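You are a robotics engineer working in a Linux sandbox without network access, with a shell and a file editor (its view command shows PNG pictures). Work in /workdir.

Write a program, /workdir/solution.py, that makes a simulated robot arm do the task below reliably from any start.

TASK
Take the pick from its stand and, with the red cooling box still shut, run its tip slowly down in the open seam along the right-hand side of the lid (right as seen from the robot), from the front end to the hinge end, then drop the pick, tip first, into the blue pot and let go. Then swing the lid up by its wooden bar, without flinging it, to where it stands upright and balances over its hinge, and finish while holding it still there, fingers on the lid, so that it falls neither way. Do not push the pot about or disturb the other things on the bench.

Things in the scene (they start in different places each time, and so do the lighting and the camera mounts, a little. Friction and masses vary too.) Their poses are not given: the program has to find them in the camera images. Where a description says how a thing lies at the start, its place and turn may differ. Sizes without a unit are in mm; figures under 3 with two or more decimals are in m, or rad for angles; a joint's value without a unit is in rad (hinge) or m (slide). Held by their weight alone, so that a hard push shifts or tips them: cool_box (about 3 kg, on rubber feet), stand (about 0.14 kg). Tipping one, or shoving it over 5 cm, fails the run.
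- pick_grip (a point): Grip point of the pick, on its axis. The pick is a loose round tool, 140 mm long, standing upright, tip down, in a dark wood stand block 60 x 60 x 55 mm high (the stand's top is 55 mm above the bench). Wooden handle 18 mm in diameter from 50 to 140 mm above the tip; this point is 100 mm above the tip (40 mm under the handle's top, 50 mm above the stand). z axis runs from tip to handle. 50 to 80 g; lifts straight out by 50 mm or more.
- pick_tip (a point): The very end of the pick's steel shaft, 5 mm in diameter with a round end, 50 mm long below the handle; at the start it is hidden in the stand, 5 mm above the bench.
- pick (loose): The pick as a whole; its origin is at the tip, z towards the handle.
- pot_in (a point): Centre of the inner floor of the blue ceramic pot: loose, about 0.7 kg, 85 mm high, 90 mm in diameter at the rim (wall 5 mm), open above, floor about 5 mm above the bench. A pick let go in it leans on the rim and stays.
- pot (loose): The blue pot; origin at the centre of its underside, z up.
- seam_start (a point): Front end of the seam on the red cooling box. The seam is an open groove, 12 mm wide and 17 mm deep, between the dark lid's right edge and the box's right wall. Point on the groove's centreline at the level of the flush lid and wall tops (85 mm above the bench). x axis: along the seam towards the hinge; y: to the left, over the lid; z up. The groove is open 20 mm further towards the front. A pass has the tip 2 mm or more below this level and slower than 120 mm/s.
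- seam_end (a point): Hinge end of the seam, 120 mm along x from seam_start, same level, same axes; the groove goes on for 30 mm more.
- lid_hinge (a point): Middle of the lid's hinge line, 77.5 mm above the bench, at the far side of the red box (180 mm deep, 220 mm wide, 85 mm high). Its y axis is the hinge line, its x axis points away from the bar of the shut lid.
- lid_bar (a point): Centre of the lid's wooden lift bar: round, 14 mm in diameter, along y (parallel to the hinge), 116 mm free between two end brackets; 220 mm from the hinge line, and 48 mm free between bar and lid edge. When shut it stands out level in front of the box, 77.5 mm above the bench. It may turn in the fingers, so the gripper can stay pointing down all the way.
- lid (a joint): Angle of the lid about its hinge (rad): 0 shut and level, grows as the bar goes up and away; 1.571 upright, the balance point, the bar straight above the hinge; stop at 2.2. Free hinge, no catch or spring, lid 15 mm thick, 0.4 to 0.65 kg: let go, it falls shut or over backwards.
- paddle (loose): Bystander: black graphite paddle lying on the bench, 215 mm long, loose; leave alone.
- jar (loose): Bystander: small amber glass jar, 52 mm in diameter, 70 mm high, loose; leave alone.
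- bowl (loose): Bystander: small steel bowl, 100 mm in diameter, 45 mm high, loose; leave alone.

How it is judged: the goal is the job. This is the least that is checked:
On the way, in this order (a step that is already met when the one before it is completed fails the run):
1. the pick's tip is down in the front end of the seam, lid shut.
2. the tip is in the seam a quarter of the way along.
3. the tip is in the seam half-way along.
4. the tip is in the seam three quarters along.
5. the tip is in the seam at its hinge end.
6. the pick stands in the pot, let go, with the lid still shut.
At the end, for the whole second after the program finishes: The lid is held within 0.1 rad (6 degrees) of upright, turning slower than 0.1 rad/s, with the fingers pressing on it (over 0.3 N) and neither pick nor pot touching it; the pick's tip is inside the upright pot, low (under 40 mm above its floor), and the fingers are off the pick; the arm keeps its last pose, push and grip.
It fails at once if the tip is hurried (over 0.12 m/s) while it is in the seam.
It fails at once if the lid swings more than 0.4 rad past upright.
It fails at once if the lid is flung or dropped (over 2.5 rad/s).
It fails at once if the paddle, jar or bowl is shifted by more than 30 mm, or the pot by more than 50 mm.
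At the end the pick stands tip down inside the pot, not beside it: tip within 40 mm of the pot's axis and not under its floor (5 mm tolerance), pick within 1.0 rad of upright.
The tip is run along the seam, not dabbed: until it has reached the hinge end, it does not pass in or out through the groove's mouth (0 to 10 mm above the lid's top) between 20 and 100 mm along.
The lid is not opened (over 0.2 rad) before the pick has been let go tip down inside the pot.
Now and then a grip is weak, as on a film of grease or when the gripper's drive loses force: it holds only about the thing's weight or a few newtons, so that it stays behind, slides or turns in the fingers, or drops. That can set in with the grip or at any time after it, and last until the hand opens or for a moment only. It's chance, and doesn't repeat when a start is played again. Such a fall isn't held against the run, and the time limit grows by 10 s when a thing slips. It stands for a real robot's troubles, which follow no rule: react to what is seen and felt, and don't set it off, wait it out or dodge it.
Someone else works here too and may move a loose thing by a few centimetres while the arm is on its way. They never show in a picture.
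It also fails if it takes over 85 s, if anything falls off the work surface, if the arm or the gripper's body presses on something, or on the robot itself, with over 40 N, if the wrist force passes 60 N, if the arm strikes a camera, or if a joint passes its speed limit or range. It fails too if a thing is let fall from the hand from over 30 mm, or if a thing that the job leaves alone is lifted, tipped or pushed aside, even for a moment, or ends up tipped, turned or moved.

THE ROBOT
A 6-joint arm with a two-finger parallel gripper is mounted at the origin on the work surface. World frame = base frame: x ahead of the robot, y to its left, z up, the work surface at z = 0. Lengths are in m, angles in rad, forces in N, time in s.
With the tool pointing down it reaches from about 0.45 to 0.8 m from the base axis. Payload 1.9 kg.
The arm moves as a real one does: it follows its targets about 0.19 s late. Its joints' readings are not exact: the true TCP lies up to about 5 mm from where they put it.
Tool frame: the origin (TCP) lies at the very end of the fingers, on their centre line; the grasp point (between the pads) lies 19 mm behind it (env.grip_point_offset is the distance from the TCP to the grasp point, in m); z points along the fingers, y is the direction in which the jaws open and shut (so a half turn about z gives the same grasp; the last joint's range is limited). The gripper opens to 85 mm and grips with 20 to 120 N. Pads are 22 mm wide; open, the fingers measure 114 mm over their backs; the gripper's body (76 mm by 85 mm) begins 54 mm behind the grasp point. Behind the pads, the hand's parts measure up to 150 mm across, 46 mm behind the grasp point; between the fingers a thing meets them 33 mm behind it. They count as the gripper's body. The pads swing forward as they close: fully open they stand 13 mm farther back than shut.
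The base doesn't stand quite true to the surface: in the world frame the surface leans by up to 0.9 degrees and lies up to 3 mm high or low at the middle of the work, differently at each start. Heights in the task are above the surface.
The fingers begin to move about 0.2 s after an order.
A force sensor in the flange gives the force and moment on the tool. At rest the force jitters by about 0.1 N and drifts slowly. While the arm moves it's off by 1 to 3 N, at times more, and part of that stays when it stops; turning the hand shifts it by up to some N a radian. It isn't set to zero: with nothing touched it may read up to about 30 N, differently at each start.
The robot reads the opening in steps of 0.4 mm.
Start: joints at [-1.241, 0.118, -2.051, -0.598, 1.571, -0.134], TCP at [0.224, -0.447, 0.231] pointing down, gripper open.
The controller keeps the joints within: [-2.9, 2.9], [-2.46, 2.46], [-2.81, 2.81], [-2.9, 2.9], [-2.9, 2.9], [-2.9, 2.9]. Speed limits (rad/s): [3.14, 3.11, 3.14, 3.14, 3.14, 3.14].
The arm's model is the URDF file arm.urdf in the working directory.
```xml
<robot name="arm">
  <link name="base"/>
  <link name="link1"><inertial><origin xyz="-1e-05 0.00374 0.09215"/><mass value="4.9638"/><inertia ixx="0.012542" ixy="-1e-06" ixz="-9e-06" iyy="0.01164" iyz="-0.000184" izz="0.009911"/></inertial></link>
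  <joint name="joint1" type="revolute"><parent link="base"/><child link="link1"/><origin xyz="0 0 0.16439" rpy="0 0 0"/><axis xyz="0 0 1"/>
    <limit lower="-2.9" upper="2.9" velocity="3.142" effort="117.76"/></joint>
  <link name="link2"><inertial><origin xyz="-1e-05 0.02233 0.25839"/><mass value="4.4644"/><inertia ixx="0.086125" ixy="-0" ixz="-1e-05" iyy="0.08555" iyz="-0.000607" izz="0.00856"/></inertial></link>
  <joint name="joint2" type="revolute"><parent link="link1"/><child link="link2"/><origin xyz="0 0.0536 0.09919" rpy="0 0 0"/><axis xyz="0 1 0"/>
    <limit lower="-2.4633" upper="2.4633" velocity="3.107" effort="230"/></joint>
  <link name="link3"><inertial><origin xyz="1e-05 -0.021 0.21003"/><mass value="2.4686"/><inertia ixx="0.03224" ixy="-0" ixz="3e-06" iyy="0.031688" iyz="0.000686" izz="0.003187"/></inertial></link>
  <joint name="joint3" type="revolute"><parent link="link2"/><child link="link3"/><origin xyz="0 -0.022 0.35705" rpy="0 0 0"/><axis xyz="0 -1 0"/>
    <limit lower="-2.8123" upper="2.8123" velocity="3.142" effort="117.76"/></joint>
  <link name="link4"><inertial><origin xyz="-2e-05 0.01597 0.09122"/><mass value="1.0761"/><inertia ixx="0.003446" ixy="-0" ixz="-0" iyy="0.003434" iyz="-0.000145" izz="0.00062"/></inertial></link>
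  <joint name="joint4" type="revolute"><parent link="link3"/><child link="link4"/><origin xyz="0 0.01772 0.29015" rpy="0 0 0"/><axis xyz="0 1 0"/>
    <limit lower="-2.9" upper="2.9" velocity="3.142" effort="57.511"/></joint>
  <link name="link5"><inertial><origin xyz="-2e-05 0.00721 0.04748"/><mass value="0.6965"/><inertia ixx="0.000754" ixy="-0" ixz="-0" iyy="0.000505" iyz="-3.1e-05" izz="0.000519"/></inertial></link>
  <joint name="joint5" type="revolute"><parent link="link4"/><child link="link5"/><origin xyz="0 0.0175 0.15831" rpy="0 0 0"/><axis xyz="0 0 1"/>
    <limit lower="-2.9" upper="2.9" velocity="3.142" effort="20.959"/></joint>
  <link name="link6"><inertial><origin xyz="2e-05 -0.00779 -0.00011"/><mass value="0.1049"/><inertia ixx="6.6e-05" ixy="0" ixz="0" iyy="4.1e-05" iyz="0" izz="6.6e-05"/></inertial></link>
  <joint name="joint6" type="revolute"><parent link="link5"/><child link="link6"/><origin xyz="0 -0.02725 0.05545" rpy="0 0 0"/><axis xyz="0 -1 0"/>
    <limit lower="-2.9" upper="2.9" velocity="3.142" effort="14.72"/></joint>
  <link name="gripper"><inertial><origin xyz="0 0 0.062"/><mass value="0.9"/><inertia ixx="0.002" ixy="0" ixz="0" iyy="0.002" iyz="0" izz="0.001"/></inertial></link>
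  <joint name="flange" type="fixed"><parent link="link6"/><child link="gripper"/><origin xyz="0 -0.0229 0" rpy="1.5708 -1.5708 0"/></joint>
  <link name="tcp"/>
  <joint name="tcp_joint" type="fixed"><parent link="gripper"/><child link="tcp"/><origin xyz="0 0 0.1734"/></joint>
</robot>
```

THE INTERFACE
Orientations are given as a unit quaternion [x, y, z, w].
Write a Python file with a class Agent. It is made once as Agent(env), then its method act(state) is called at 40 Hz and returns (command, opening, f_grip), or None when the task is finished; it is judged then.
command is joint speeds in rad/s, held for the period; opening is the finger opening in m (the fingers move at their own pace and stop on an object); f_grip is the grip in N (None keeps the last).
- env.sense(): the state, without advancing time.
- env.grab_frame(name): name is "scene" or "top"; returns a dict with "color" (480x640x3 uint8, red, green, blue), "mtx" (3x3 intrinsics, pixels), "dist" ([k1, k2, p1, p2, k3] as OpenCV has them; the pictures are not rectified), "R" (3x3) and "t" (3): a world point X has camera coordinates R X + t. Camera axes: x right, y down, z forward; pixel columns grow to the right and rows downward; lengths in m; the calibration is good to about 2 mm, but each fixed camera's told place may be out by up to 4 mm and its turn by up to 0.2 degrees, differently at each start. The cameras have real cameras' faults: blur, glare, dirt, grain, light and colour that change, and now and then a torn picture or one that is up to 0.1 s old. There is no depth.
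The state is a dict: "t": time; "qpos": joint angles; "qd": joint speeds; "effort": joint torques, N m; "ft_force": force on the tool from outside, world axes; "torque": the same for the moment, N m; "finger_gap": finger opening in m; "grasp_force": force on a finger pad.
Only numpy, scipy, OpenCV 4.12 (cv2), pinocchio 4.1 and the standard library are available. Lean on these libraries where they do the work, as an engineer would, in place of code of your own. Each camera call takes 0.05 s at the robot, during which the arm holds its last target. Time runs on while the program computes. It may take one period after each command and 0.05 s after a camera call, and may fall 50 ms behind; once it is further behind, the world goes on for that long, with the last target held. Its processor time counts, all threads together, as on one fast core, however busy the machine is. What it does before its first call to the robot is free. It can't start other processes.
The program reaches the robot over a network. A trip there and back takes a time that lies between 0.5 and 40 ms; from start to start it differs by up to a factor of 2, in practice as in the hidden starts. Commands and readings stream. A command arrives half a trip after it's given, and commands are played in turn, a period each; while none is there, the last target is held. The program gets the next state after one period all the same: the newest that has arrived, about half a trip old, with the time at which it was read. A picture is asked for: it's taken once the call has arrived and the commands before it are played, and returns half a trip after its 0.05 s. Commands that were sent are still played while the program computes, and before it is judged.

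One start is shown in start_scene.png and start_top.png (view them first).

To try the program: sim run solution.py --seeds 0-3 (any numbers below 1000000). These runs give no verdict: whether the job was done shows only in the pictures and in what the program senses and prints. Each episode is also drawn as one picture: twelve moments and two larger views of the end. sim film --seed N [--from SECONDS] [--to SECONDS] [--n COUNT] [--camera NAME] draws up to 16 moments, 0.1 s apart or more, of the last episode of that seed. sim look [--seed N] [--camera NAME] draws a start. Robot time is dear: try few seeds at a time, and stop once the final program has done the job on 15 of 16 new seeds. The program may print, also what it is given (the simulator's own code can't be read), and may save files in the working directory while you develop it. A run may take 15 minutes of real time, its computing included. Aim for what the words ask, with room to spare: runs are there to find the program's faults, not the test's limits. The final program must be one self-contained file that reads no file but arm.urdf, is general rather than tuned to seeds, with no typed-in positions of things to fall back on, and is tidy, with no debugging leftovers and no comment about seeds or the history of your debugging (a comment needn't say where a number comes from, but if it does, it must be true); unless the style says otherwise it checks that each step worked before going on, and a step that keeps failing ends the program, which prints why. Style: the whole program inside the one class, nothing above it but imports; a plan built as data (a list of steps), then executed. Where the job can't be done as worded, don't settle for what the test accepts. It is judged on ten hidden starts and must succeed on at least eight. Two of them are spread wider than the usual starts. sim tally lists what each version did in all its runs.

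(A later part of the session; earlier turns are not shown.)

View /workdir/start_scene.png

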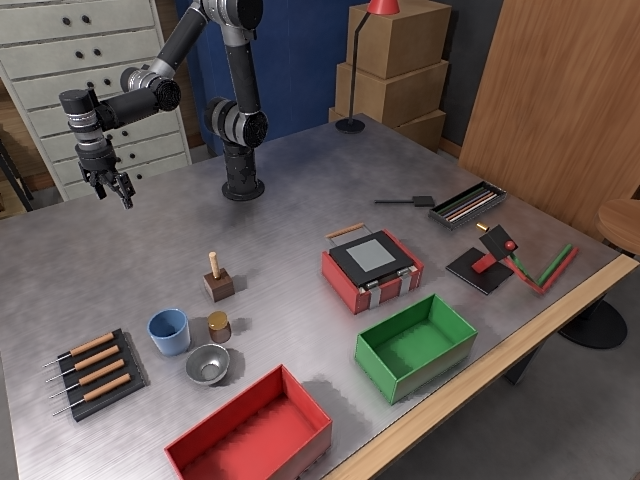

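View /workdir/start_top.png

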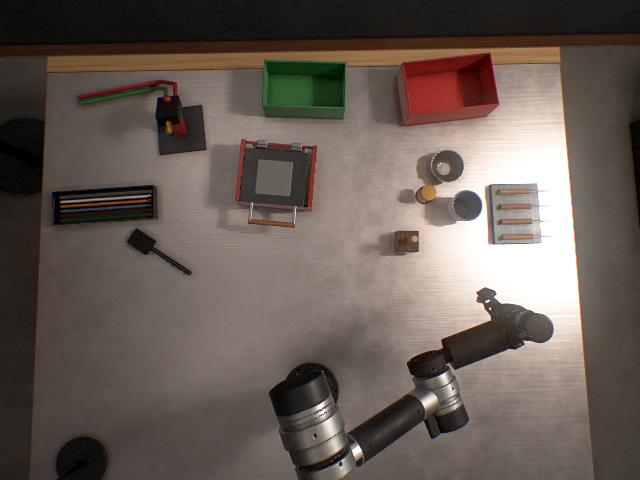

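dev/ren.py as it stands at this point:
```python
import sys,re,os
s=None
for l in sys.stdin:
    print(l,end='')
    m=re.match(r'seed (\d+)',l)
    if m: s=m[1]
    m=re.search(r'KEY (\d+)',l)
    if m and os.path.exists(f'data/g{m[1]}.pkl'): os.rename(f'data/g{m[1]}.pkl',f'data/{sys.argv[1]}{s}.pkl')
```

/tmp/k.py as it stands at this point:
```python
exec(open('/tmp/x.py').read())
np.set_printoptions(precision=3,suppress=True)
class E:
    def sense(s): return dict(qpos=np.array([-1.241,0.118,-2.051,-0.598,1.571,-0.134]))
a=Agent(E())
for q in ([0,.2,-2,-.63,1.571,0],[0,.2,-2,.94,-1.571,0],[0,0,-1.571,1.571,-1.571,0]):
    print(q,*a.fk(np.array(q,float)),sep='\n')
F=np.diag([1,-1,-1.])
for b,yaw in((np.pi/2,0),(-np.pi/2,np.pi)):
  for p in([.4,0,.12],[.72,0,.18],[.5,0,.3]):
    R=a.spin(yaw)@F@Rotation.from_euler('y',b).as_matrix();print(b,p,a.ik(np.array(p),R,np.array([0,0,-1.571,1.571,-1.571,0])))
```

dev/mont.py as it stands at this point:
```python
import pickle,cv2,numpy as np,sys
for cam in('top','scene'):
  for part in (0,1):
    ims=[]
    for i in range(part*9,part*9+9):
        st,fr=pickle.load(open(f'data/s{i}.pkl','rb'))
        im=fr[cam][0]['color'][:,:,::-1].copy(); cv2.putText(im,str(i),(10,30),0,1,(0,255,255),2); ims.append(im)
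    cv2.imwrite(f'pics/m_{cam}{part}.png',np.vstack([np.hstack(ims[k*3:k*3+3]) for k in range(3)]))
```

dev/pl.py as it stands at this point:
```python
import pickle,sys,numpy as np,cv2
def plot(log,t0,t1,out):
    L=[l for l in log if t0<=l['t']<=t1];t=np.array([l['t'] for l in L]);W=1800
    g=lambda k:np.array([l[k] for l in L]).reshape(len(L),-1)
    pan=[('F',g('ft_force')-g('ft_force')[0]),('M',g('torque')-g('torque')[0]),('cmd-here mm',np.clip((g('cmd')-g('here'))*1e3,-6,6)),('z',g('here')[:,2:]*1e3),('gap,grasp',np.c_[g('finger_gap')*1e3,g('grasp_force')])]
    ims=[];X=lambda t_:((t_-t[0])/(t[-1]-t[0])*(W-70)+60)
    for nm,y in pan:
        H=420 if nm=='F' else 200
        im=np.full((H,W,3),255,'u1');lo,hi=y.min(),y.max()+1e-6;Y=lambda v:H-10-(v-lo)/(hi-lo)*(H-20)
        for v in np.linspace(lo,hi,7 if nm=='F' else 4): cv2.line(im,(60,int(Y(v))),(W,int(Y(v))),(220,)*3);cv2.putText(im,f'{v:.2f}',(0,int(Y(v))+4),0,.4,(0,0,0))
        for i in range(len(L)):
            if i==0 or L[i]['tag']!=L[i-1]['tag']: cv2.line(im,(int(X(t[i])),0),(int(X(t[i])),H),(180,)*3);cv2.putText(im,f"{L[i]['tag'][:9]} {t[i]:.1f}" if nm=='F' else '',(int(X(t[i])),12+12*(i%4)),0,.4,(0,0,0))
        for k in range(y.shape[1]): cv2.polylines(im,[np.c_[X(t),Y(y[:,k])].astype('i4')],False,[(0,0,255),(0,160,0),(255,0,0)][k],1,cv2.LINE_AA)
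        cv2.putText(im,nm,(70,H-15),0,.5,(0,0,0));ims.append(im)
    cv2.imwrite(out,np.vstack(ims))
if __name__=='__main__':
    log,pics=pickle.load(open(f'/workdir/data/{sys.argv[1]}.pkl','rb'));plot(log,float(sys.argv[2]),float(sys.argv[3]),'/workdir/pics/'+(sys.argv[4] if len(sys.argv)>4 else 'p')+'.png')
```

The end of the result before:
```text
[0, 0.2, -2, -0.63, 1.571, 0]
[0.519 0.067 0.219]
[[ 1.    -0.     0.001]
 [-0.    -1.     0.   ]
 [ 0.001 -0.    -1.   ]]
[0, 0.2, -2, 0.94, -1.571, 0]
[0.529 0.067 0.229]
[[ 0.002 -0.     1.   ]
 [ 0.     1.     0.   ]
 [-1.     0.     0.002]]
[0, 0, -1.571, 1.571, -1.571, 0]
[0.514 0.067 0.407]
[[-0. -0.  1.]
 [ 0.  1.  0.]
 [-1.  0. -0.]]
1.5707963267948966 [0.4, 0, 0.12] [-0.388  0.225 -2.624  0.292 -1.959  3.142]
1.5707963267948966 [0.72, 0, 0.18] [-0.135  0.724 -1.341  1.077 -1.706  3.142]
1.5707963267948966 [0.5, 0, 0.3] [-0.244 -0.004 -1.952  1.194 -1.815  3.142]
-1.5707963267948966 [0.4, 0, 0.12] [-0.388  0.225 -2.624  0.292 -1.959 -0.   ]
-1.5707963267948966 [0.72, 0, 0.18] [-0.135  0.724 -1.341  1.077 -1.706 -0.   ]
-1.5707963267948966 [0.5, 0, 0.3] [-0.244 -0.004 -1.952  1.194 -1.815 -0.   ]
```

```bash
cd /workdir; cat > solution.py <<'E'
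from types import SimpleNamespace

import cv2
import numpy as np
import pinocchio as pin
from scipy import ndimage


class Agent:
    """Runs a pick along the cooling box's seam, leaves it in the pot and holds the lid upright.

    Things are found by fitting their outlines to both cameras' pictures and are looked at again
    just before they are touched. The seam is narrower than the cameras' error, so the pick's tip
    feels for it. Steps and motions are generators that yield once per control period.
    """

    class Failed(Exception):
        """A step did not do what it should."""

    PERIOD = 0.025
    UP = np.array([0.0, 0.0, 1.0])
    AREA = (np.arange(0.26, 0.86, 0.004), np.arange(-0.62, 0.50, 0.004))  # searched bench, x and y
    TRIES = 4

    # The box's frame: origin on the bench under its middle, x towards the hinge, y to the left.
    BOX_TOP = 0.085
    BOX_SIDE = 0.110
    SEAM_Y = -0.092
    SEAM_FROM, SEAM_TO = -0.070, 0.050
    SEAM_OVERRUN = 0.012
    SEAM_PLAY = 0.0035  # room on each side of the tip
    TIP_DEPTH = 0.009
    HINGE = np.array([0.075, 0.0, 0.0775])
    LID_RADIUS = 0.220
    BAR_DIAMETER = 0.014
    BAR_SEAT = 0.008  # the bar rolls towards the fingertips as the lid rises, so it is taken deep

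    # Lengths along the pick are from its tip.
    PICK_LENGTH = 0.140
    SHAFT_LENGTH = 0.050
    TIP_RADIUS = 0.0025
    HANDLE_DIAMETER = 0.018
    PICK_HOLD = 0.115  # keeps the handle's top clear of the palm
    STAND_TOP = 0.055
    POT_TOP = 0.085
    FLOOR = 0.005  # of the pot, and of the hole in the stand

    CARRY_HEIGHT = 0.135  # of the tip: clears box and pot even if the pick slides in the fingers
    TRAVEL_HEIGHT = 0.190  # of the empty fingers
    PICK_GRIP, BAR_GRIP = 70.0, 30.0
    LEVEL_HAND = np.array([0.0, 0.0, -1.7, 1.44, -np.pi / 2, 0.0])  # posture with the fingers level

    def __init__(self, env):
        self.model = pin.buildModelFromUrdf("arm.urdf")
        self.data = self.model.createData()
        self.tcp = self.model.getFrameId("tcp")
        self.env = env
        self.state = env.sense()
        self.home = self.state["qpos"].copy()
        self.sent = self.home.copy()  # joint target that the commands so far add up to
        self.target = self.home.copy()
        self.pos, self.rot = self.kinematics(self.home)  # target of the TCP
        self.opening, self.grip = 0.085, self.PICK_GRIP
        self.readings = []  # latest wrist forces, tool axes
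        self.bias = np.zeros(3)
        self.things = {}
        self.first_views = None
        self.held = None  # name of what is in the fingers
        self.hold = None  # how the pick lies in them
        self.pick_lost = False
        self.seam_y = self.SEAM_Y
        self.hinge = None
        self.done = set()

        # Each step: its name, its action, and the earlier steps to do again if it fails.
        plan = [
            ("find the things", self.survey, []),
            ("take the pick", self.take_pick, []),
            ("feel for the seam", self.feel_for_seam, ["take the pick"]),
            ("run the seam", self.run_seam, ["take the pick", "feel for the seam"]),
            ("put the pick in the pot", self.pot_pick, ["take the pick"]),
            ("grip the bar", self.grip_bar, []),
            ("raise the lid", self.raise_lid, ["grip the bar"]),
            ("check the lid", self.check_lid, []),
        ]
        self.job = self.execute(plan)

    def act(self, state):
        self.state = state
        self.readings = self.readings[-7:] + [self.kinematics(state["qpos"])[1].T @ state["ft_force"]]
        try:
            next(self.job)
        except StopIteration:
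            return None
        speeds = np.clip((self.target - self.sent) / self.PERIOD, -2.4, 2.4)
        self.sent = self.sent + speeds * self.PERIOD
        return speeds, self.opening, self.grip

    def execute(self, plan):
        failures = {name: 0 for name, _, _ in plan}
        while remaining := [step for step in plan if step[0] not in self.done]:
            name, action, redo = remaining[0]
            try:
                result = yield from action()
            except self.Failed as reason:
                failures[name] += 1
                self.report(f"{name} failed: {reason}")
                self.halt()
                yield from self.wait(0.3)
                if failures[name] == self.TRIES:
                    self.report(f"giving up: '{name}' failed {self.TRIES} times")
                    return
                self.done -= set(redo)
            else:
                self.done.add(name)
                self.report(f"{name}: {result}")

    def report(self, text):
        print(f"{self.state['t']:5.1f} s  {text}")

    # ------------------------------------------------------------------ steps

    def survey(self):
        yield
        views = self.first_views = [self.look("top"), self.look("scene")]
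        for name, outline, guesses, turns in (
            ("box", self.box_outline, self.box_guesses(views), np.linspace(-0.35, 0.35, 21)),
            ("pot", self.pot_outline, self.pot_guesses(views), np.zeros(1)),
            ("stand", self.stand_outline, self.stand_guesses(views), np.arange(-4, 4) * np.pi / 16),
        ):
            fits = [[self.fit(v, outline, place, yaws, 0.018) for v in views] for place, yaws in guesses]
            top, scene = max(fits, key=lambda pair: pair[0].score + pair[1].score)
            if top.score + scene.score < 0.55:
                raise self.Failed(f"the {name} is not to be seen")
            place = self.fuse(views, [top.place, scene.place], self.BOX_TOP)
            self.things[name] = SimpleNamespace(place=place, yaw=top.yaw, seen=scene, outline=outline, turns=turns)
        return ", ".join(f"{name} at {thing.place[:2].round(3)}" for name, thing in self.things.items())

    def take_pick(self):
        if self.held == "pick":
            return "still in the fingers"
        yield from self.release(0.070)
        if self.pick_lost:
            yield from self.park()
            views = [self.look("top"), self.look("scene")]
            for name in self.things:
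                self.look_again(name, views[1])
            if self.pick_in_pot(views) and "run the seam" in self.done:
                return "it is in the pot"
            if not self.pick_in_stand(views[1]):
                return (yield from self.take_lying_pick(views))
        return (yield from self.take_standing_pick())

    def take_standing_pick(self):
        stand = self.things["stand"]
        sight = self.first_views[1]["eye"] - stand.place
        heading = np.arctan2(sight[1], sight[0])  # the fingers stand beside the camera's line of sight
        yield from self.rise(0.160)
        yield from self.approach("stand", lambda: (stand.place + 0.162 * self.UP, heading))
        depth = self.FLOOR + self.PICK_HOLD - self.env.grip_point_offset
        yield from self.go(stand.place + depth * self.UP, speed=0.06, guard=6)
        if self.look_again("stand"):
            raise self.Failed("the stand has moved")
        yield from self.grasp("pick", self.HANDLE_DIAMETER, self.PICK_GRIP)
        self.hold = SimpleNamespace(seat=self.env.grip_point_offset, length=self.PICK_HOLD, lean=0.0)
        self.pick_lost = True
        yield from self.rise(self.CARRY_HEIGHT, speed=0.15)
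        return f"from the stand, fingers {self.state['finger_gap'] * 1000:.1f} mm apart"

    def take_lying_pick(self, views):
        """Takes the pick across its handle from above, then turns the hand level so that the tip hangs down."""
        lying = self.find_lying_pick(views)
        heading = np.arctan2(-lying.axis[1], -lying.axis[0])  # the tool's x axis points to the tip

        def above(height):
            return lying.place + self.PICK_HOLD * lying.axis + height * self.UP

        self.opening = 0.044
        hover = np.r_[above(0)[:2], self.TRAVEL_HEIGHT]
        posture = self.joints(hover, self.attitude(np.arctan2(hover[1], hover[0]), 0), self.home)
        twist = self.wrap(np.arctan2(hover[1], hover[0]) - heading + posture[5])
        yield from self.move_joints(np.r_[posture[:5], np.clip(twist, -2.8, 2.8)])
        yield from self.go(above(0.030), guard=8, speed=0.15)
        seen = self.fit_lying_pick(self.look("scene"), lying.seen.place + 0.095 * lying.seen.axis,
                                   np.array([heading + np.pi]))
        if seen.score > 0.6 * lying.seen.score:
            lying.place = lying.place + seen.place - lying.seen.place
        yield from self.go(above(0.010), speed=0.06, guard=8)
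        surface = yield from self.touch(-self.UP, 0.030, 0.015)
        if surface is None or surface[2] > lying.place[2] - 0.003:
            raise self.Failed("the fingers do not reach down beside the pick")
        yield from self.go(surface + 0.005 * self.UP)  # the pads swing forward as they close
        yield from self.grasp("pick", self.HANDLE_DIAMETER, 100.0)
        yield from self.rise(0.250)
        self.hold = SimpleNamespace(seat=0.008, length=self.PICK_HOLD, lean=-np.pi / 2)
        yield from self.move_joints(np.r_[self.target[0], self.LEVEL_HAND[1:]])
        return "from where it lay"

    def feel_for_seam(self):
        """Touches the lid's top and the right wall's outside with the tip."""
        box = self.things["box"]
        x, y = self.SEAM_FROM + 0.005, self.SEAM_Y + 0.027
        yield from self.rise(self.CARRY_HEIGHT)
        yield from self.approach("box", lambda: (self.on_box(x, y, self.CARRY_HEIGHT), box.yaw))
        if self.check_lean():
            yield from self.go(self.on_box(x, y, self.CARRY_HEIGHT), box.yaw)
            self.check_lean()
            yield from self.go(self.on_box(x, y, self.CARRY_HEIGHT), box.yaw)
        top = yield from self.touch(-self.UP, 0.080, 0.020)
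        if top is None:
            raise self.Failed("the lid's top was not felt")
        slide = self.in_box(top)[2] - self.BOX_TOP
        self.hold.length += slide

        outside, clear = -self.BOX_SIDE - 0.016, self.BOX_TOP + 0.015
        yield from self.go(self.on_box(x, y, clear))
        if np.linalg.norm((self.on_box(x, outside, 0) - self.things["pot"].place)[:2]) < 0.065:
            x = self.SEAM_TO + 0.015  # the pot is in the way at the front
        yield from self.go(self.on_box(x, outside, clear), guard=8)
        yield from self.go(self.on_box(x, outside, self.BOX_TOP - self.TIP_DEPTH), speed=0.05, guard=5)
        wall = yield from self.touch(self.spin(box.yaw)[:, 1], 0.030, 0.012)
        if wall is None:
            raise self.Failed("the box's wall was not felt")
        error = self.in_box(wall)[1] + self.TIP_RADIUS + self.BOX_SIDE
        self.seam_y = self.SEAM_Y + error
        yield from self.go(self.on_box(x, self.in_box(wall)[1] - 0.004, clear))
        if self.look_again("box"):
            raise self.Failed("the box has moved")
        return f"{error * 1000:+.1f} mm aside and {slide * 1000:+.1f} mm up from where it was seen"

    def run_seam(self):
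        start, end = self.SEAM_FROM - self.SEAM_OVERRUN, self.SEAM_TO + self.SEAM_OVERRUN
        level = self.BOX_TOP - self.TIP_DEPTH
        yield from self.go(self.on_box(start, self.seam_y, self.BOX_TOP + 0.015), guard=8)
        yield from self.go(self.on_box(start, self.seam_y, level), speed=0.04, guard=5)
        front = yield from self.centre_in_groove()
        try:
            yield from self.follow_groove(end)
        except self.Failed:
            if self.held:  # the tip may only leave the groove at an end
                self.halt()
                yield from self.follow_groove(start, guard=30)
            raise
        if self.check_lean():
            yield from self.follow_groove(end)
        back = yield from self.centre_in_groove()
        yield from self.go(self.tip() + 0.025 * self.UP, speed=0.05)
        return f"groove felt at both ends, {front * 1000:+.1f} and {back * 1000:+.1f} mm from where expected"

    def centre_in_groove(self):
        """Touches the groove's right side, which shows that the tip is down in it, and returns to the middle."""
        wall = yield from self.touch(-self.spin(self.things["box"].yaw)[:, 1], 0.010, 0.008)
        if wall is None:
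            raise self.Failed("the tip is not in the groove")
        x, y, _ = self.in_box(wall)
        error = y + self.SEAM_PLAY - self.seam_y
        self.seam_y += error
        yield from self.go(self.on_box(x, self.seam_y, self.in_box(self.tip())[2]), speed=0.03)
        return error

    def follow_groove(self, end, guard=12):
        """Draws the tip slowly along the groove, giving way to its sides."""
        axes = self.spin(self.things["box"].yaw)
        speed = 0.0
        while abs(left := end - self.in_box(self.tip())[0]) > 0.0003:
            force = self.force() @ axes
            if np.linalg.norm(force) > guard:
                raise self.Failed("the tip is stuck in the groove")
            speed = min(speed + 0.08 * self.PERIOD, 0.035, np.sqrt(0.16 * abs(left)))
            aside = self.give(force[1], 1.5) * self.PERIOD
            self.seam_y += aside
            yield from self.servo(self.pos + axes @ [np.sign(left) * speed * self.PERIOD, aside, 0])
        yield from self.settle()

    def pot_pick(self):
        pot = self.things["pot"]
        if self.held:
            heading = np.arctan2(pot.place[1], pot.place[0])
            yield from self.rise(self.CARRY_HEIGHT)
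            yield from self.approach("pot", lambda: (pot.place + self.CARRY_HEIGHT * self.UP, heading))
            self.check_lean()
            yield from self.approach("pot", lambda: (pot.place + 0.100 * self.UP, heading), speed=0.08)
            yield from self.go(pot.place + 0.045 * self.UP, speed=0.06, guard=6)
            floor = yield from self.touch(-self.UP, 0.060, 0.020)
            self.look_again("pot")
            if floor is None or np.linalg.norm((floor - pot.place)[:2]) > 0.025:
                raise self.Failed("the tip is not on the pot's floor")
            yield from self.release(0.065)
            yield from self.go(self.pos - 0.050 * self.rot[:, 2])
            yield from self.clear_off()
            yield from self.go(self.on_box(*self.bar_offset(0)[:2], self.TRAVEL_HEIGHT), self.bar_heading())
        views = [self.look("top"), self.look("scene")]
        self.look_again("pot", views[1])
        if not self.pick_in_pot(views):
            raise self.Failed("the pick is not seen in the pot")
        return "felt on its floor and seen leaning in it"

    def grip_bar(self):
        yield from self.release(0.044)
        yield from self.rise(0.105)
        x, y, z = self.bar_offset(0)
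        yield from self.go(self.on_box(x, y, self.pos[2]), self.bar_heading())
        yield from self.approach("box", lambda: (self.on_box(x, y, 0.102), self.bar_heading()), speed=0.15)
        depth = z - self.env.grip_point_offset - self.BAR_SEAT
        yield from self.go(self.on_box(x, y, depth), speed=0.045, guard=6)
        if self.look_again("box"):
            raise self.Failed("the box has moved")
        yield from self.grasp("bar", self.BAR_DIAMETER, self.BAR_GRIP)
        # Where the TCP would be if the bar were on the hinge line.
        self.hinge = self.here() + self.LID_RADIUS * self.spin(self.things["box"].yaw)[:, 0]
        return f"{(self.in_box(self.here())[0] - x) * 1000:+.1f} mm from where it was seen"

    def raise_lid(self):
        """Leads the bar round the hinge with the hand pointing down, giving way along the lid and the bar."""
        axes = self.spin(self.things["box"].yaw)
        radius, aside, phase, peak = self.LID_RADIUS, 0.0, 0.0, 0.0
        while phase < 1.1:
            share = min(phase, 1.0)
            angle = np.pi / 2 * share**2 * (3 - 2 * share)
            outward = axes @ [-np.cos(angle), 0, np.sin(angle)]
            force = self.force()
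            peak = max(peak, np.linalg.norm(force))
            radius = np.clip(radius + self.give(force @ outward, 3) * self.PERIOD, 0.205, 0.242)
            aside += self.give(force @ axes[:, 1], 3) * self.PERIOD
            phase += self.PERIOD / (6.0 if abs(force @ outward) < 18 else 18.0)
            yield from self.servo(self.hinge + radius * outward + aside * axes[:, 1])
        creep = (self.here() - self.hinge)[2] - self.LID_RADIUS
        if creep > self.BAR_SEAT + 0.009:  # near the fingertips; the balanced lid stays between the slack fingers
            yield from self.release(self.BAR_DIAMETER + 0.006)
            yield from self.go(self.pos - (creep - self.BAR_SEAT) * self.UP, speed=0.03)
            yield from self.grasp("bar", self.BAR_DIAMETER, self.BAR_GRIP)
        return f"force up to {peak:.0f} N, the bar crept {creep * 1000:.0f} mm along the fingers"

    def check_lid(self):
        yield from self.wait(0.3)
        angle = self.lid_angle(self.look("scene"))
        if abs(angle - np.pi / 2) > 0.08:
            raise self.Failed(f"the lid is seen at {angle:.2f} rad")
        if self.held != "bar" or self.state["grasp_force"] < 0.5:
            raise self.Failed("the fingers do not press on the bar")
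        return f"seen at {angle:.3f} rad, held with {self.state['grasp_force']:.0f} N"

    # ------------------------------------------------------------------ frames

    @staticmethod
    def spin(yaw):
        return pin.rpy.rpyToMatrix(0.0, 0.0, float(yaw))

    @staticmethod
    def wrap(angle):
        return (angle + np.pi) % (2 * np.pi) - np.pi

    def on_box(self, x, y, z):
        box = self.things["box"]
        return box.place + self.spin(box.yaw) @ [x, y, z]

    def in_box(self, point):
        box = self.things["box"]
        return (point - box.place) @ self.spin(box.yaw)

    def bar_offset(self, angle):
        return self.HINGE + self.LID_RADIUS * np.array([-np.cos(angle), 0, np.sin(angle)])

    def bar_heading(self):
        return self.things["box"].yaw + np.pi / 2

    def attitude(self, heading, lean):
        """Turn of the tool: pointing down, its x axis along the heading, then leant about the jaws' axis."""
        return self.spin(heading) @ np.diag([1.0, -1.0, -1.0]) @ pin.rpy.rpyToMatrix(0.0, float(lean), 0.0)

    def tip_offset(self):
        """From the TCP to the pick's tip, in tool axes; zero while no pick is held."""
        if self.hold is None:
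            return np.zeros(3)
        lean = self.hold.lean
        return self.hold.length * np.array([-np.sin(lean), 0, np.cos(lean)]) - self.hold.seat * self.UP

    def tip(self):
        """Target of the pick's tip, or of the fingers' end."""
        return self.pos + self.rot @ self.tip_offset()

    def here(self):
        """Measured place of the pick's tip, or of the fingers' end."""
        pos, rot = self.kinematics(self.state["qpos"])
        return pos + rot @ self.tip_offset()

    def kinematics(self, q):
        pin.framesForwardKinematics(self.model, self.data, q)
        frame = self.data.oMf[self.tcp]
        return frame.translation.copy(), frame.rotation.copy()

    def joints(self, pos, rot, q):
        for _ in range(60):
            at, turn = self.kinematics(q)
            error = np.r_[pos - at, pin.log3(rot @ turn.T)]
            if np.abs(error).max() < 1e-6:
                break
            jac = pin.computeFrameJacobian(self.model, self.data, q, self.tcp, pin.LOCAL_WORLD_ALIGNED)
            step = jac.T @ np.linalg.solve(jac @ jac.T + 1e-5 * np.eye(6), error)
            q = q + step * min(1.0, 0.2 / np.abs(step).max())
        inside = np.all(np.abs(q) < self.model.upperPositionLimit - 0.03)
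        if np.abs(error).max() > 1e-3 or not inside:
            raise self.Failed(f"{pos.round(3)} is out of reach")
        return q

    # ------------------------------------------------------------------ motion and touch

    def tick(self):
        yield
        if self.held and self.state["finger_gap"] < 0.008:
            lost, self.held, self.hold = self.held, None, None
            raise self.Failed(f"the {lost} slipped out of the fingers")

    def wait(self, seconds):
        for _ in range(round(seconds / self.PERIOD)):
            yield

    def servo(self, pos, rot=None):
        rot = self.rot if rot is None else rot
        self.target = self.joints(pos, rot, self.target)
        self.pos, self.rot = pos, rot
        yield from self.tick()

    def halt(self):
        """Takes the target back to where the arm is."""
        self.target = self.state["qpos"].copy()
        self.pos, self.rot = self.kinematics(self.target)

    def settle(self, guard=None):
        for _ in range(24):
            if np.linalg.norm(self.here() - self.tip()) < 0.0015 and np.abs(self.state["qd"]).max() < 0.03:
                break
            self.mind(guard)
            yield from self.tick()

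    def zero_force(self):
        self.bias = np.mean(self.readings, axis=0)

    def force(self):
        return self.kinematics(self.state["qpos"])[1] @ (np.mean(self.readings[-2:], axis=0) - self.bias)

    def mind(self, guard):
        if guard and np.linalg.norm(self.force()) > guard:
            raise self.Failed(f"met something at {self.here().round(3)}")

    @staticmethod
    def give(force, slack):
        """Speed at which to give way to a force beyond the slack."""
        return np.clip(0.0006 * (force - np.clip(force, -slack, slack)), -0.012, 0.012)

    def ramp(self, distance, speed, acceleration):
        """Share of the way gone in each period: an even pace with a soft start and stop."""
        blend = np.clip(1.5 * speed / acceleration, 0.15, None)
        cruise = distance / speed
        if cruise < blend:
            blend = cruise = max(np.sqrt(1.5 * distance / acceleration), 0.12)
        window = np.hanning(round(blend / self.PERIOD) + 2)[1:-1] ** 0.5
        pace = np.convolve(np.ones(int(np.ceil(cruise / self.PERIOD))), window)
        return np.cumsum(pace) / pace.sum()

    def go(self, place, heading=None, speed=0.30, guard=None):
        """Moves the pick's tip, or the fingers' end, straight to a place; a heading sets the pick upright."""
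        turn = np.zeros(3)
        if heading is not None:
            lean = self.hold.lean if self.hold else 0.0
            turns = [pin.log3(self.attitude(h, lean) @ self.rot.T) for h in (heading, heading + np.pi)]
            turn = min(turns, key=np.linalg.norm)
        start, rot0, offset = self.tip(), self.rot, self.tip_offset()
        distance = max(np.linalg.norm(place - start), np.linalg.norm(turn) * speed / 1.2)
        self.zero_force()
        for share in self.ramp(distance, speed, 0.8):
            rot = pin.exp3(share * turn) @ rot0
            yield from self.servo(start + share * (place - start) - rot @ offset, rot)
            self.mind(guard)
        yield from self.settle(guard)

    def rise(self, height, speed=0.20):
        if self.tip()[2] < height - 0.005:
            yield from self.go(np.r_[self.tip()[:2], height], speed=speed)

    def move_joints(self, goal):
        start = self.target
        for share in self.ramp(np.abs(goal - start).max(), 1.4, 3.0):
            self.target = start + share * (goal - start)
            self.pos, self.rot = self.kinematics(self.target)
            yield from self.tick()
        yield from self.settle()

    def clear_off(self):
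        """Lifts the empty hand above everything and points it down."""
        yield from self.rise(self.TRAVEL_HEIGHT)
        if self.target[4] < 0:
            yield from self.rise(0.280)
            yield from self.move_joints(np.r_[self.target[0], self.home[1:]])

    def park(self):
        """Takes the arm out of the cameras' view of the work."""
        yield from self.clear_off()
        yield from self.move_joints(self.home)

    def approach(self, name, goal, speed=0.30):
        """Goes to goal(), a place and heading near a thing, until a fresh look finds the thing unmoved."""
        for _ in range(self.TRIES):
            yield from self.go(*goal(), speed=speed, guard=15 if speed > 0.1 else 6)
            if not self.look_again(name):
                return
        raise self.Failed(f"the {name} keeps moving")

    def touch(self, direction, distance, speed):
        """Creeps along a direction until something resists; returns where, or None."""
        for _ in range(4):
            yield from self.tick()
        self.zero_force()
        start = self.tip()
        while (self.here() - start) @ direction < distance:
            yield from self.servo(self.pos + direction * speed * self.PERIOD)
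            if -self.force() @ direction > 2.5:
                contact = self.here()
                yield from self.servo(self.pos + direction * ((contact - self.tip()) @ direction))
                for _ in range(8):
                    yield from self.tick()
                if -self.force() @ direction > 1.5:  # a jolt of the sensor does not last
                    return contact
        return None

    def grasp(self, name, diameter, grip):
        """Closes the fingers gently, letting the hand centre itself on the thing, and checks the hold."""
        self.zero_force()
        self.grip = grip
        self.opening = min(self.opening, diameter + 0.018)
        jaws = self.rot[:, 1]
        for _ in range(56):
            self.opening = max(self.opening - 0.035 * self.PERIOD, 0.0)
            yield from self.servo(self.pos + jaws * self.give(self.force() @ jaws, 3) * self.PERIOD)
        gap, force = self.state["finger_gap"], self.state["grasp_force"]
        if abs(gap - diameter) > 0.004:
            raise self.Failed(f"the fingers closed to {gap * 1000:.0f} mm, not on the {name}")
        if force < 0.3 * grip:
            raise self.Failed(f"the grip on the {name} is only {force:.0f} N")
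        self.held = name

    def release(self, opening):
        self.held = self.hold = None
        self.opening = opening
        for _ in range(40):
            if self.state["finger_gap"] > opening - 0.003:
                return
            yield
        raise self.Failed("the fingers do not open")

    # ------------------------------------------------------------------ pictures

    def look(self, camera):
        """A view: the camera's calibration, colour cues and edge tensor, from the median of three frames."""
        frames = [self.env.grab_frame(camera) for _ in range(3)]
        a, b, c = (frame["color"] for frame in frames)
        median = np.maximum(np.minimum(a, b), np.minimum(np.maximum(a, b), c)).astype(np.float32)
        red, green, blue = cv2.split(np.log(cv2.GaussianBlur(median, (0, 0), 0.6) + 20))
        cues = {"light": (red + green + blue) / 3, "warm": red - blue, "red": red - green}
        edges = 0
        for cue in cues.values():
            cue -= np.median(cue[160:400:4, 120:520:4])  # mostly grey bench
            gx, gy = (cv2.Scharr(cue, -1, *order, scale=1 / 32) for order in ((1, 0), (0, 1)))
            edges = edges + cv2.merge([gx * gx, gx * gy, gy * gy])
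        return {**frames[0], **cues, "edges": edges, "eye": -frames[0]["R"].T @ frames[0]["t"]}

    @staticmethod
    def project(view, points):
        cam = points @ view["R"].T + view["t"]
        x, y = cam[..., 0] / cam[..., 2], cam[..., 1] / cam[..., 2]
        k1, k2, p1, p2, k3 = view["dist"]
        r2 = x * x + y * y
        radial = 1 + r2 * (k1 + r2 * (k2 + r2 * k3))
        u = x * radial + 2 * p1 * x * y + p2 * (r2 + 2 * x * x)
        v = y * radial + 2 * p2 * x * y + p1 * (r2 + 2 * y * y)
        mtx = view["mtx"]
        return np.stack([mtx[0, 0] * u + mtx[0, 2], mtx[1, 1] * v + mtx[1, 2]], -1).astype(np.float32)

    def sample(self, view, cue, points):
        return cv2.remap(view[cue], self.project(view, points), None, cv2.INTER_LINEAR)

    def edge_score(self, view, points, along):
        """How well the picture's edges follow each row of outline points, up to 1; along holds their directions."""
        some = points if along.ndim == 3 else points[len(points) // 2]
        tangent = self.project(view, some + 0.002 * along) - self.project(view, some)
        tx, ty = np.moveaxis(tangent / (np.linalg.norm(tangent, axis=-1, keepdims=True) + 1e-9), -1, 0)
        xx, xy, yy = cv2.split(self.sample(view, "edges", points))
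        across = np.sqrt(np.abs(xx * ty * ty - 2 * xy * tx * ty + yy * tx * tx))
        beside = np.sqrt(np.abs(xx * tx * tx + 2 * xy * tx * ty + yy * ty * ty))
        return ((across - beside) / (across + 0.10)).mean(1)

    def fit(self, view, outline, place, yaws, reach):
        """Best match of an outline standing on the bench, within reach of a place and near one of the yaws."""
        for step in (0.003, 0.001, 0.0004):
            span = np.arange(-round(reach / step), round(reach / step) + 1) * step
            shifts = self.grid(span, span, 0.0).reshape(-1, 3)
            trials = []
            for yaw in yaws:
                turn = self.spin(yaw)
                shape = np.concatenate(outline((view["eye"] - place) @ turn)) @ turn.T
                scores = self.edge_score(view, place + shifts[:, None] + shape[:, 0], shape[:, 1])
                trials.append(SimpleNamespace(score=scores.max(), place=place + shifts[scores.argmax()], yaw=yaw))
            best = max(trials, key=lambda trial: trial.score)
            place, reach = best.place, step
            if len(yaws) > 1:
                yaws = best.yaw + (yaws[1] - yaws[0]) / 3 * np.arange(-2, 3)
        return best

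    def fuse(self, views, places, height):
        """Meets the cameras' sight lines, taken at a height above the places, near the bench's nominal level."""
        rows, values = [self.UP[None]], [[np.mean(places, axis=0)[2]]]
        for view, place in zip(views, places):
            ray = place + height * self.UP - view["eye"]
            across = np.eye(3) - np.outer(ray, ray) / (ray @ ray)
            rows.append(across)
            values.append(across @ place)
        return np.linalg.lstsq(np.vstack(rows), np.concatenate(values), rcond=None)[0]

    def look_again(self, name, view=None):
        """Follows a thing in the scene camera, which the arm does not block; tells whether it has moved."""
        thing = self.things[name]
        seen = self.fit(view or self.look("scene"), thing.outline, thing.seen.place, thing.seen.yaw + thing.turns, 0.06)
        if seen.score < 0.2:
            raise self.Failed(f"the {name} is not to be seen")
        shift, turn = seen.place - thing.seen.place, seen.yaw - thing.seen.yaw
        if np.linalg.norm(shift) < 0.004 and (name != "box" or abs(turn) < 0.03):
            return False
        thing.place, thing.yaw, thing.seen = thing.place + shift, thing.yaw + turn, seen
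        self.report(f"the {name} has moved by {np.linalg.norm(shift) * 1000:.0f} mm")
        return True

    def lid_angle(self, view):
        box = self.things["box"]
        turn = self.spin(box.yaw)
        angles = np.arange(0.0, 2.2, 0.005)
        scores = []
        for angle in angles:
            swing = turn @ pin.rpy.rpyToMatrix(0.0, angle, 0.0)
            hinge = box.seen.place + turn @ self.HINGE
            shape = np.concatenate(self.lid_outline((view["eye"] - hinge) @ swing)) @ swing.T
            scores.append(self.edge_score(view, hinge + shape[None, :, 0], shape[:, 1])[0])
        return angles[np.argmax(scores)]

    # ------------------------------------------------------------------ where to start looking

    @staticmethod
    def grid(xs, ys, z):
        return np.stack(np.meshgrid(xs, ys, [z], indexing="ij"), -1)[:, :, 0]

    def plan_view(self, view, cue, height):
        return self.sample(view, cue, self.grid(*self.AREA, height))

    @staticmethod
    def blobs(image, inner, outer):
        return cv2.GaussianBlur(image, (0, 0), inner) - cv2.GaussianBlur(image, (0, 0), outer)

    def peaks(self, image, count):
        rows, cols = np.nonzero(image == ndimage.maximum_filter(image, 13))
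        best = np.argsort(-image[rows, cols])[:count]
        return [np.array([self.AREA[0][rows[i]], self.AREA[1][cols[i]], 0.0]) for i in best]

    def box_guesses(self, views):
        """The box's side walls show from above as two red stripes."""
        red = self.plan_view(views[0], "red", self.BOX_TOP)
        span = np.arange(-34, 35) * 0.004
        found = []
        for yaw in np.arange(-0.8, 0.81, 0.08):
            x, y, _ = np.moveaxis(np.abs(self.grid(span, span, 0.0) @ self.spin(yaw)), -1, 0)
            walls = cv2.GaussianBlur(np.float32((x < 0.090) & (np.abs(y - 0.104) < 0.006)), (0, 0), 1)
            match = np.pad(cv2.matchTemplate(red, walls, cv2.TM_CCOEFF_NORMED), 34)
            found.append((match.max(), self.peaks(match, 1)[0], yaw + np.linspace(-0.08, 0.08, 7)))
        return [guess[1:] for guess in sorted(found, key=lambda guess: -guess[0])[:3]]

    def pot_guesses(self, views):
        blue = -sum(np.minimum(self.plan_view(view, "warm", self.POT_TOP), 0.05) for view in views)
        return [(place, np.zeros(1)) for place in self.peaks(self.blobs(blue, 5, 14), 5)]

    def stand_guesses(self, views):
        """A dark block under an upright wooden rod."""
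        votes = 0
        for view in views:
            block = -self.blobs(self.plan_view(view, "light", 0.040), 5, 12)
            rod = np.mean([self.blobs(self.plan_view(view, "warm", z), 1.5, 8) for z in (0.08, 0.105, 0.13)], axis=0)
            votes = votes + np.tanh(block / 0.25) + np.tanh(rod / 0.15)
        return [(place, np.arange(8) * np.pi / 16) for place in self.peaks(votes, 8)]

    # ------------------------------------------------------------------ outlines, as seen from an eye

    @staticmethod
    def line(a, b, count):
        """A piece of outline: points, each with the direction of the edge there."""
        run = np.subtract(b, a)
        points = a + np.outer((np.arange(count) + 0.5) / count, run)
        return np.stack([points, np.tile(run / np.linalg.norm(run), (count, 1))], 1)

    @staticmethod
    def arc(radius, z, start, stop, count):
        angles = start + (stop - start) * (np.arange(count) + 0.5) / count
        c, s = np.cos(angles), np.sin(angles)
        return np.stack([np.c_[radius * c, radius * s, np.full(count, z)], np.c_[-s, c, np.zeros(count)]], 1)

    def rod(self, a, b, diameter, eye, count):
        side = np.cross(np.subtract(b, a), eye - a)
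        side *= diameter / 2 / np.linalg.norm(side)
        return [self.line(a + s, b + s, count) for s in (side, -side)]

    def lid_outline(self, eye):
        """About the hinge: the grey panel, the front edge and the bar."""
        z = self.BOX_TOP - self.HINGE[2]
        parts = [self.line((-0.140, y, z), (-0.040, y, z), 14) for y in (-0.045, 0.055)]
        parts += [self.line((x, -0.045, z), (x, 0.055, z), 14) for x in (-0.140, -0.040)]
        parts.append(self.line((-0.165, -0.085, z), (-0.165, 0.095, z), 20))
        ends = [(-self.LID_RADIUS, y, 0.0) for y in (-0.058, 0.058)]
        return parts + self.rod(*ends, self.BAR_DIAMETER, eye, 10)

    def box_outline(self, eye):
        z = self.BOX_TOP
        walls = [self.line((-0.088, y, z), (0.088, y, z), 20) for y in (-0.110, -0.098, 0.098, 0.110)]
        return walls + [part + [self.HINGE, np.zeros(3)] for part in self.lid_outline(eye - self.HINGE)]

    def pot_outline(self, eye):
        parts = [self.arc(radius, self.POT_TOP, 0, 2 * np.pi, count) for radius, count in ((0.045, 40), (0.040, 16))]
        if np.hypot(*eye[:2]) > 0.5 * eye[2]:  # seen from the side
            facing = np.arctan2(eye[1], eye[0])
            parts.append(self.arc(0.035, 0.0, facing - 1.3, facing + 1.3, 12))
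            for turn in (self.spin(facing - 1.45), self.spin(facing + 1.45)):
                parts.append(self.line(turn @ [0.035, 0, 0], turn @ [0.044, 0, 0.075], 8))
        return parts

    def stand_outline(self, eye):
        """The block's silhouette and the pick's handle above it."""
        top, end = self.STAND_TOP * self.UP, self.PICK_LENGTH * self.UP
        facing = np.arctan2(eye[1], eye[0])
        from_side = np.hypot(*eye[:2]) > 0.5 * eye[2]
        parts = self.rod(top, end, self.HANDLE_DIAMETER, eye, 12 if from_side else 4)
        parts.append(self.arc(self.HANDLE_DIAMETER / 2, end[2], facing + np.pi / 2, facing + 3 * np.pi / 2, 6))
        corners = 0.030 * np.array([(1, -1, 0), (1, 1, 0), (-1, 1, 0), (-1, -1, 0)])
        sides = list(zip(corners, np.roll(corners, -1, axis=0)))
        shown = [(a + b) @ (eye - a) > 0 for a, b in sides]
        for i, (a, b) in enumerate(sides):
            parts.append(self.line(a, b, 7) if shown[i] else self.line(a + top, b + top, 7))
            if shown[i] != shown[i - 1]:
                parts.append(self.line(a, a + top, 6 if from_side else 1))
        return parts

    # ------------------------------------------------------------------ the pick in the pictures

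    def pick_score(self, view, tips, axes, low, high):
        """How much the part from low to high looks like the pick, for each tip place and axis."""
        side = np.cross(axes, view["eye"] - tips)
        side /= np.linalg.norm(side, axis=1, keepdims=True)
        radius = self.HANDLE_DIAMETER / 2

        def points(along, aside):
            return tips[:, None] + along[:, None] * axes[:, None] + aside[:, None] * side[:, None]

        stations = np.linspace(low + 0.004, high - 0.004, 12)
        wooden = stations > self.SHAFT_LENGTH
        widths = np.where(wooden, radius, 0.003)
        outline = points(np.tile(stations, 2), np.r_[widths, -widths])
        score = self.edge_score(view, outline, np.broadcast_to(axes[:, None], outline.shape))
        for end in (self.SHAFT_LENGTH, self.PICK_LENGTH):
            if low < end <= high:
                outline = points(np.full(2, end), np.array([-0.005, 0.005]))
                score += 0.15 * self.edge_score(view, outline, np.broadcast_to(side[:, None], outline.shape))
        middle, left, right = (self.sample(view, "warm", points(stations[wooden], np.full(wooden.sum(), aside)))
                               for aside in (0.0, -2 * radius, 2 * radius))
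        return score + 0.3 * np.tanh((middle - np.maximum(left, right)) / 0.2).mean(1)

    def pick_in_stand(self, view):
        span = np.linspace(-0.004, 0.004, 5)
        tips = self.things["stand"].seen.place + self.grid(span, span, self.FLOOR).reshape(-1, 3)
        return self.pick_score(view, tips, np.tile(self.UP, (len(tips), 1)), 0.060, self.PICK_LENGTH).max() > 0.3

    def pick_in_pot(self, views):
        """Looks for the handle leaning over the pot's rim."""
        pot = self.things["pot"]
        turn, foot, aside = (a.ravel() for a in np.meshgrid(
            np.arange(0, 2 * np.pi, 0.07), np.linspace(-0.032, 0.020, 9), np.linspace(-0.02, 0.02, 7)))
        out = np.c_[np.cos(turn), np.sin(turn), np.zeros(len(turn))]
        tips = foot[:, None] * out + aside[:, None] * np.cross(self.UP, out) + self.FLOOR * self.UP
        axes = 0.030 * out + self.POT_TOP * self.UP - tips
        axes /= np.linalg.norm(axes, axis=1, keepdims=True)
        places = [2 * pot.place - pot.seen.place, pot.seen.place]
        return max(self.pick_score(view, place * [1, 1, 0] + tips, axes, 0.080, self.PICK_LENGTH).max()
                   for view, place in zip(views, places)) > 0.35

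    def check_lean(self):
        """Looks whether the pick has turned in the fingers; if so takes note and tells."""
        view = self.look("scene")
        pos, rot = self.kinematics(self.state["qpos"])
        lean, length, aside = (a.ravel() for a in np.meshgrid(
            self.hold.lean + np.linspace(-0.7, 0.7, 41), np.arange(0.095, 0.156, 0.003), np.linspace(-0.012, 0.012, 13)))
        axes = np.c_[np.sin(lean), np.zeros(len(lean)), -np.cos(lean)] @ rot.T
        side = np.cross(self.UP, view["eye"] - pos)
        tips = pos - self.hold.seat * rot[:, 2] - length[:, None] * axes + np.outer(aside, side / np.linalg.norm(side))
        scores = self.pick_score(view, tips, axes, 0.0, 0.110)
        unturned = scores[np.abs(lean - self.hold.lean) < 0.08].max()
        if scores.max() < max(unturned + 0.12, 0.4):
            return False
        self.report(f"the pick has turned by {lean[scores.argmax()] - self.hold.lean:.2f} rad in the fingers")
        self.hold.lean = lean[scores.argmax()]
        return True

    def fit_lying_pick(self, view, middle, yaws):
        """Best match of a pick lying level with its handle's middle near a place and its axis near one of the yaws."""
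        for reach, spread in ((0.027, 0.0), (0.004, 0.08)):
            span = np.linspace(-reach, reach, 15 if spread == 0 else 9)
            dx, dy, yaw = (a.ravel() for a in np.meshgrid(span, span, np.unique(yaws[:, None] + spread * np.linspace(-1, 1, 9))))
            axes = np.c_[np.cos(yaw), np.sin(yaw), np.zeros(len(yaw))]
            tips = middle + np.c_[dx, dy, np.zeros(len(dx))] - 0.095 * axes
            scores = self.pick_score(view, tips, axes, 0.0, self.PICK_LENGTH)
            best = scores.argmax()
            middle, yaws = tips[best] + 0.095 * axes[best], yaw[[best]]
        return SimpleNamespace(score=scores[best], place=tips[best], axis=axes[best])

    def find_lying_pick(self, views):
        """Looks on the bench and on the lid for a wooden rod that was not there at the start."""
        found = []
        for surface in (0.0, self.BOX_TOP):
            z = surface + self.HANDLE_DIAMETER / 2
            new = sum(np.tanh(self.blobs(self.plan_view(now, "warm", z) - self.plan_view(then, "warm", z), 2.5, 8) / 0.1)
                      for now, then in zip(views, self.first_views))
            for middle in self.peaks(new, 4):
                x, y, _ = self.in_box(middle)
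                if (abs(x) < 0.095 and abs(y) < self.BOX_SIDE) == (surface > 0):
                    found.append([self.fit_lying_pick(view, middle + z * self.UP, np.arange(48) * np.pi / 24) for view in views])
        found = [pair for pair in found if pair[0].axis @ pair[1].axis > 0.95 and pair[0].score + pair[1].score > 0.7]
        if not found:
            raise self.Failed("the pick is not seen lying on the bench or the lid")
        top, scene = max(found, key=lambda pair: pair[0].score + pair[1].score)
        return SimpleNamespace(place=self.fuse(views, [top.place, scene.place], 0.0), axis=top.axis, seen=scene)
E
cat > dev/logwrap.py <<'E'

import pickle
Base=Agent
class Agent(Base):
    def __init__(s,env):
        s.log=[];s.pics=[];s.key=None;s.n=0
        super().__init__(env)
    def tag(s):
        g=s.job;n=[]
        while g is not None and hasattr(g,'gi_code'): n.append(g.gi_code.co_name);g=g.gi_yieldfrom
        return n
    def look(s,c):
        v=super().look(c)
        if s.key is None: s.key=int(abs(v['t'][0])*1e7);print('KEY',s.key);s.f=open(f'data/g{s.key}.pkl','wb')
        pickle.dump(('pic',c,s.state['t'],s.state['qpos'],s.log[-1]['full'] if s.log else [],{k:v[k] for k in('color','R','t','mtx','dist')},s.hold and vars(s.hold).copy(),{k:(t.place,t.yaw,vars(t.seen)) for k,t in s.things.items()}),s.f);s.f.flush()
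        return v
    def act(s,st):
        r=super().act(st);n=s.tag()
        s.log.append(dict(st,tag='.'.join(x[:4] for x in n[1:3]),full=n,cmd=s.pos.copy(),here=s.kinematics(st['qpos'])[0]))
        if s.key is not None:
            for l in s.log[s.n:]: pickle.dump(('log',l),s.f)
            s.n=len(s.log);s.f.flush()
        return r
E
cat > dev/rd.py <<'E'
import pickle
def read(n):
    log=[];pics=[]
    with open(f'/workdir/data/{n}.pkl','rb') as f:
        while 1:
            try: r=pickle.load(f)
            except Exception: break
            (log.append(r[1]) if r[0]=='log' else pics.append(r[1:]))
    return log,pics
E
sed -i "s|log,pics=pickle.load(open(f'/workdir/data/{sys.argv\[1\]}.pkl','rb'))|from rd import read;log,pics=read(sys.argv[1])|" dev/pl.py
cat > dev/go.sh <<'E'
cd /workdir; cat solution.py dev/logwrap.py $2 > dev/logged.py; sim run dev/logged.py --seeds $1 | python dev/ren.py ${3:-r} | grep -v -e KEY -e printed: -e drawn
E
cat > /tmp/k.py <<'E'
import sys;sys.path[:0]=['/workdir','/workdir/dev']
from solution import *
import pickle,time
np.set_printoptions(precision=3,suppress=True)
class E:
    grip_point_offset=.0187
    def __init__(s,i): s.st,s.fr=pickle.load(open(f'data/s{i}.pkl','rb'));s.k=0
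    def sense(s): return s.st
    def grab_frame(s,c): s.k+=1;return s.fr[c][s.k%4]
for i in range(20):
    a=Agent(E(i));list(a.survey());V=a.first_views
    print(i,[round(t.seen.score,2) for t in a.things.values()],a.pick_in_stand(V[1]),a.pick_in_pot(V),a.lid_angle(V[1]),[a.look_again(n) for n in a.things])
for r in(.35,.5,.7):
  q0=a.joints(np.array([r,0,.25]),a.attitude(0,0),a.home);q1=np.r_[q0[0],a.LEVEL_HAND[1:]];q2=np.r_[q0[0],a.home[1:]]
  print(q0,[a.kinematics(q0+s*(q1-q0))[0][2].round(2) for s in np.linspace(0,1,7)])
  q0=a.joints(np.array([r-.05,0,.28]),a.attitude(np.pi,-np.pi/2),a.LEVEL_HAND);print(q0,[a.kinematics(q0+s*(q2-q0))[0][2].round(2) for s in np.linspace(0,1,7)])
for h in(0.5,2):print(a.joints(np.array([.5,0,.2]),a.attitude(h,0),np.array([0,.2,-2,-.63,1.571,-h])))
E
python /tmp/k.py
```

```text
0 [np.float32(0.42), np.float32(0.52), np.float32(0.49)] True False 0.005 [False, False, False]
1 [np.float32(0.46), np.float32(0.58), np.float32(0.46)] True False 0.0 [False, False, False]
2 [np.float32(0.61), np.float32(0.45), np.float32(0.47)] True False 0.005 [False, False, False]
3 [np.float32(0.57), np.float32(0.48), np.float32(0.42)] True False 0.0 [False, False, False]
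4 [np.float32(0.61), np.float32(0.56), np.float32(0.54)] True True 0.0 [False, False, False]
5 [np.float32(0.46), np.float32(0.44), np.float32(0.49)] True False 0.01 [False, False, False]
6 [np.float32(0.58), np.float32(0.62), np.float32(0.55)] True False 0.005 [False, False, False]
7 [np.float32(0.53), np.float32(0.41), np.float32(0.45)] True False 0.005 [False, False, False]
8 [np.float32(0.55), np.float32(0.53), np.float32(0.54)] True True 0.005 [False, False, False]
9 [np.float32(0.48), np.float32(0.47), np.float32(0.42)] True False 0.005 [False, False, False]
10 [np.float32(0.5), np.float32(0.54), np.float32(0.44)] True False 0.005 [False, False, False]
11 [np.float32(0.58), np.float32(0.58), np.float32(0.52)] True False 0.0 [False, False, False]
12 [np.float32(0.56), np.float32(0.46), np.float32(0.44)] True False 0.0 [False, False, False]
13 [np.float32(0.58), np.float32(0.45), np.float32(0.41)] True False 0.005 [False, False, False]
14 [np.float32(0.56), np.float32(0.39), np.float32(0.4)] True False 0.0 [False, False, False]
15 [np.float32(0.56), np.float32(0.38), np.float32(0.45)] True False 0.0 [False, False, False]
16 [np.float32(0.57), np.float32(0.39), np.float32(0.37)] True False 0.0 [False, False, False]
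17 [np.float32(0.48), np.float32(0.47), np.float32(0.44)] True False 0.0 [False, False, False]
18 [np.float32(0.51), np.float32(0.54), np.float32(0.51)] True False 0.0 [False, False, False]
19 [np.float32(0.57), np.float32(0.48), np.float32(0.42)] True False 0.0 [False, False, False]
[-0.192 -0.384 -2.385 -0.43   1.571 -0.192] [np.float64(0.25), np.float64(0.25), np.float64(0.31), np.float64(0.38), np.float64(0.42), np.float64(0.41), np.float64(0.37)]
[-1.063 -0.784 -2.433  1.493 -2.634 -0.   ] [np.float64(0.28), np.float64(0.35), np.float64(0.43), np.float64(0.43), np.float64(0.36), np.float64(0.26), np.float64(0.23)]
[-0.134  0.087 -2.011 -0.526  1.571 -0.134] [np.float64(0.25), np.float64(0.25), np.float64(0.31), np.float64(0.38), np.float64(0.42), np.float64(0.41), np.float64(0.37)]
[-0.3   -0.129 -2.141  1.13  -1.87  -0.   ] [np.float64(0.28), np.float64(0.34), np.float64(0.37), np.float64(0.35), np.float64(0.28), np.float64(0.23), np.float64(0.23)]
[-0.096  0.611 -1.248 -0.288  1.571 -0.096] [np.float64(0.25), np.float64(0.26), np.float64(0.32), np.float64(0.39), np.float64(0.43), np.float64(0.42), np.float64(0.37)]
[-0.157  0.425 -1.48   1.237 -1.728 -0.   ] [np.float64(0.28), np.float64(0.34), np.float64(0.36), np.float64(0.34), np.float64(0.28), np.float64(0.22), np.float64(0.23)]
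[-0.134  0.179 -2.112 -0.72   1.571 -0.634]
[-0.134  0.179 -2.112 -0.72   1.571 -2.134]
```

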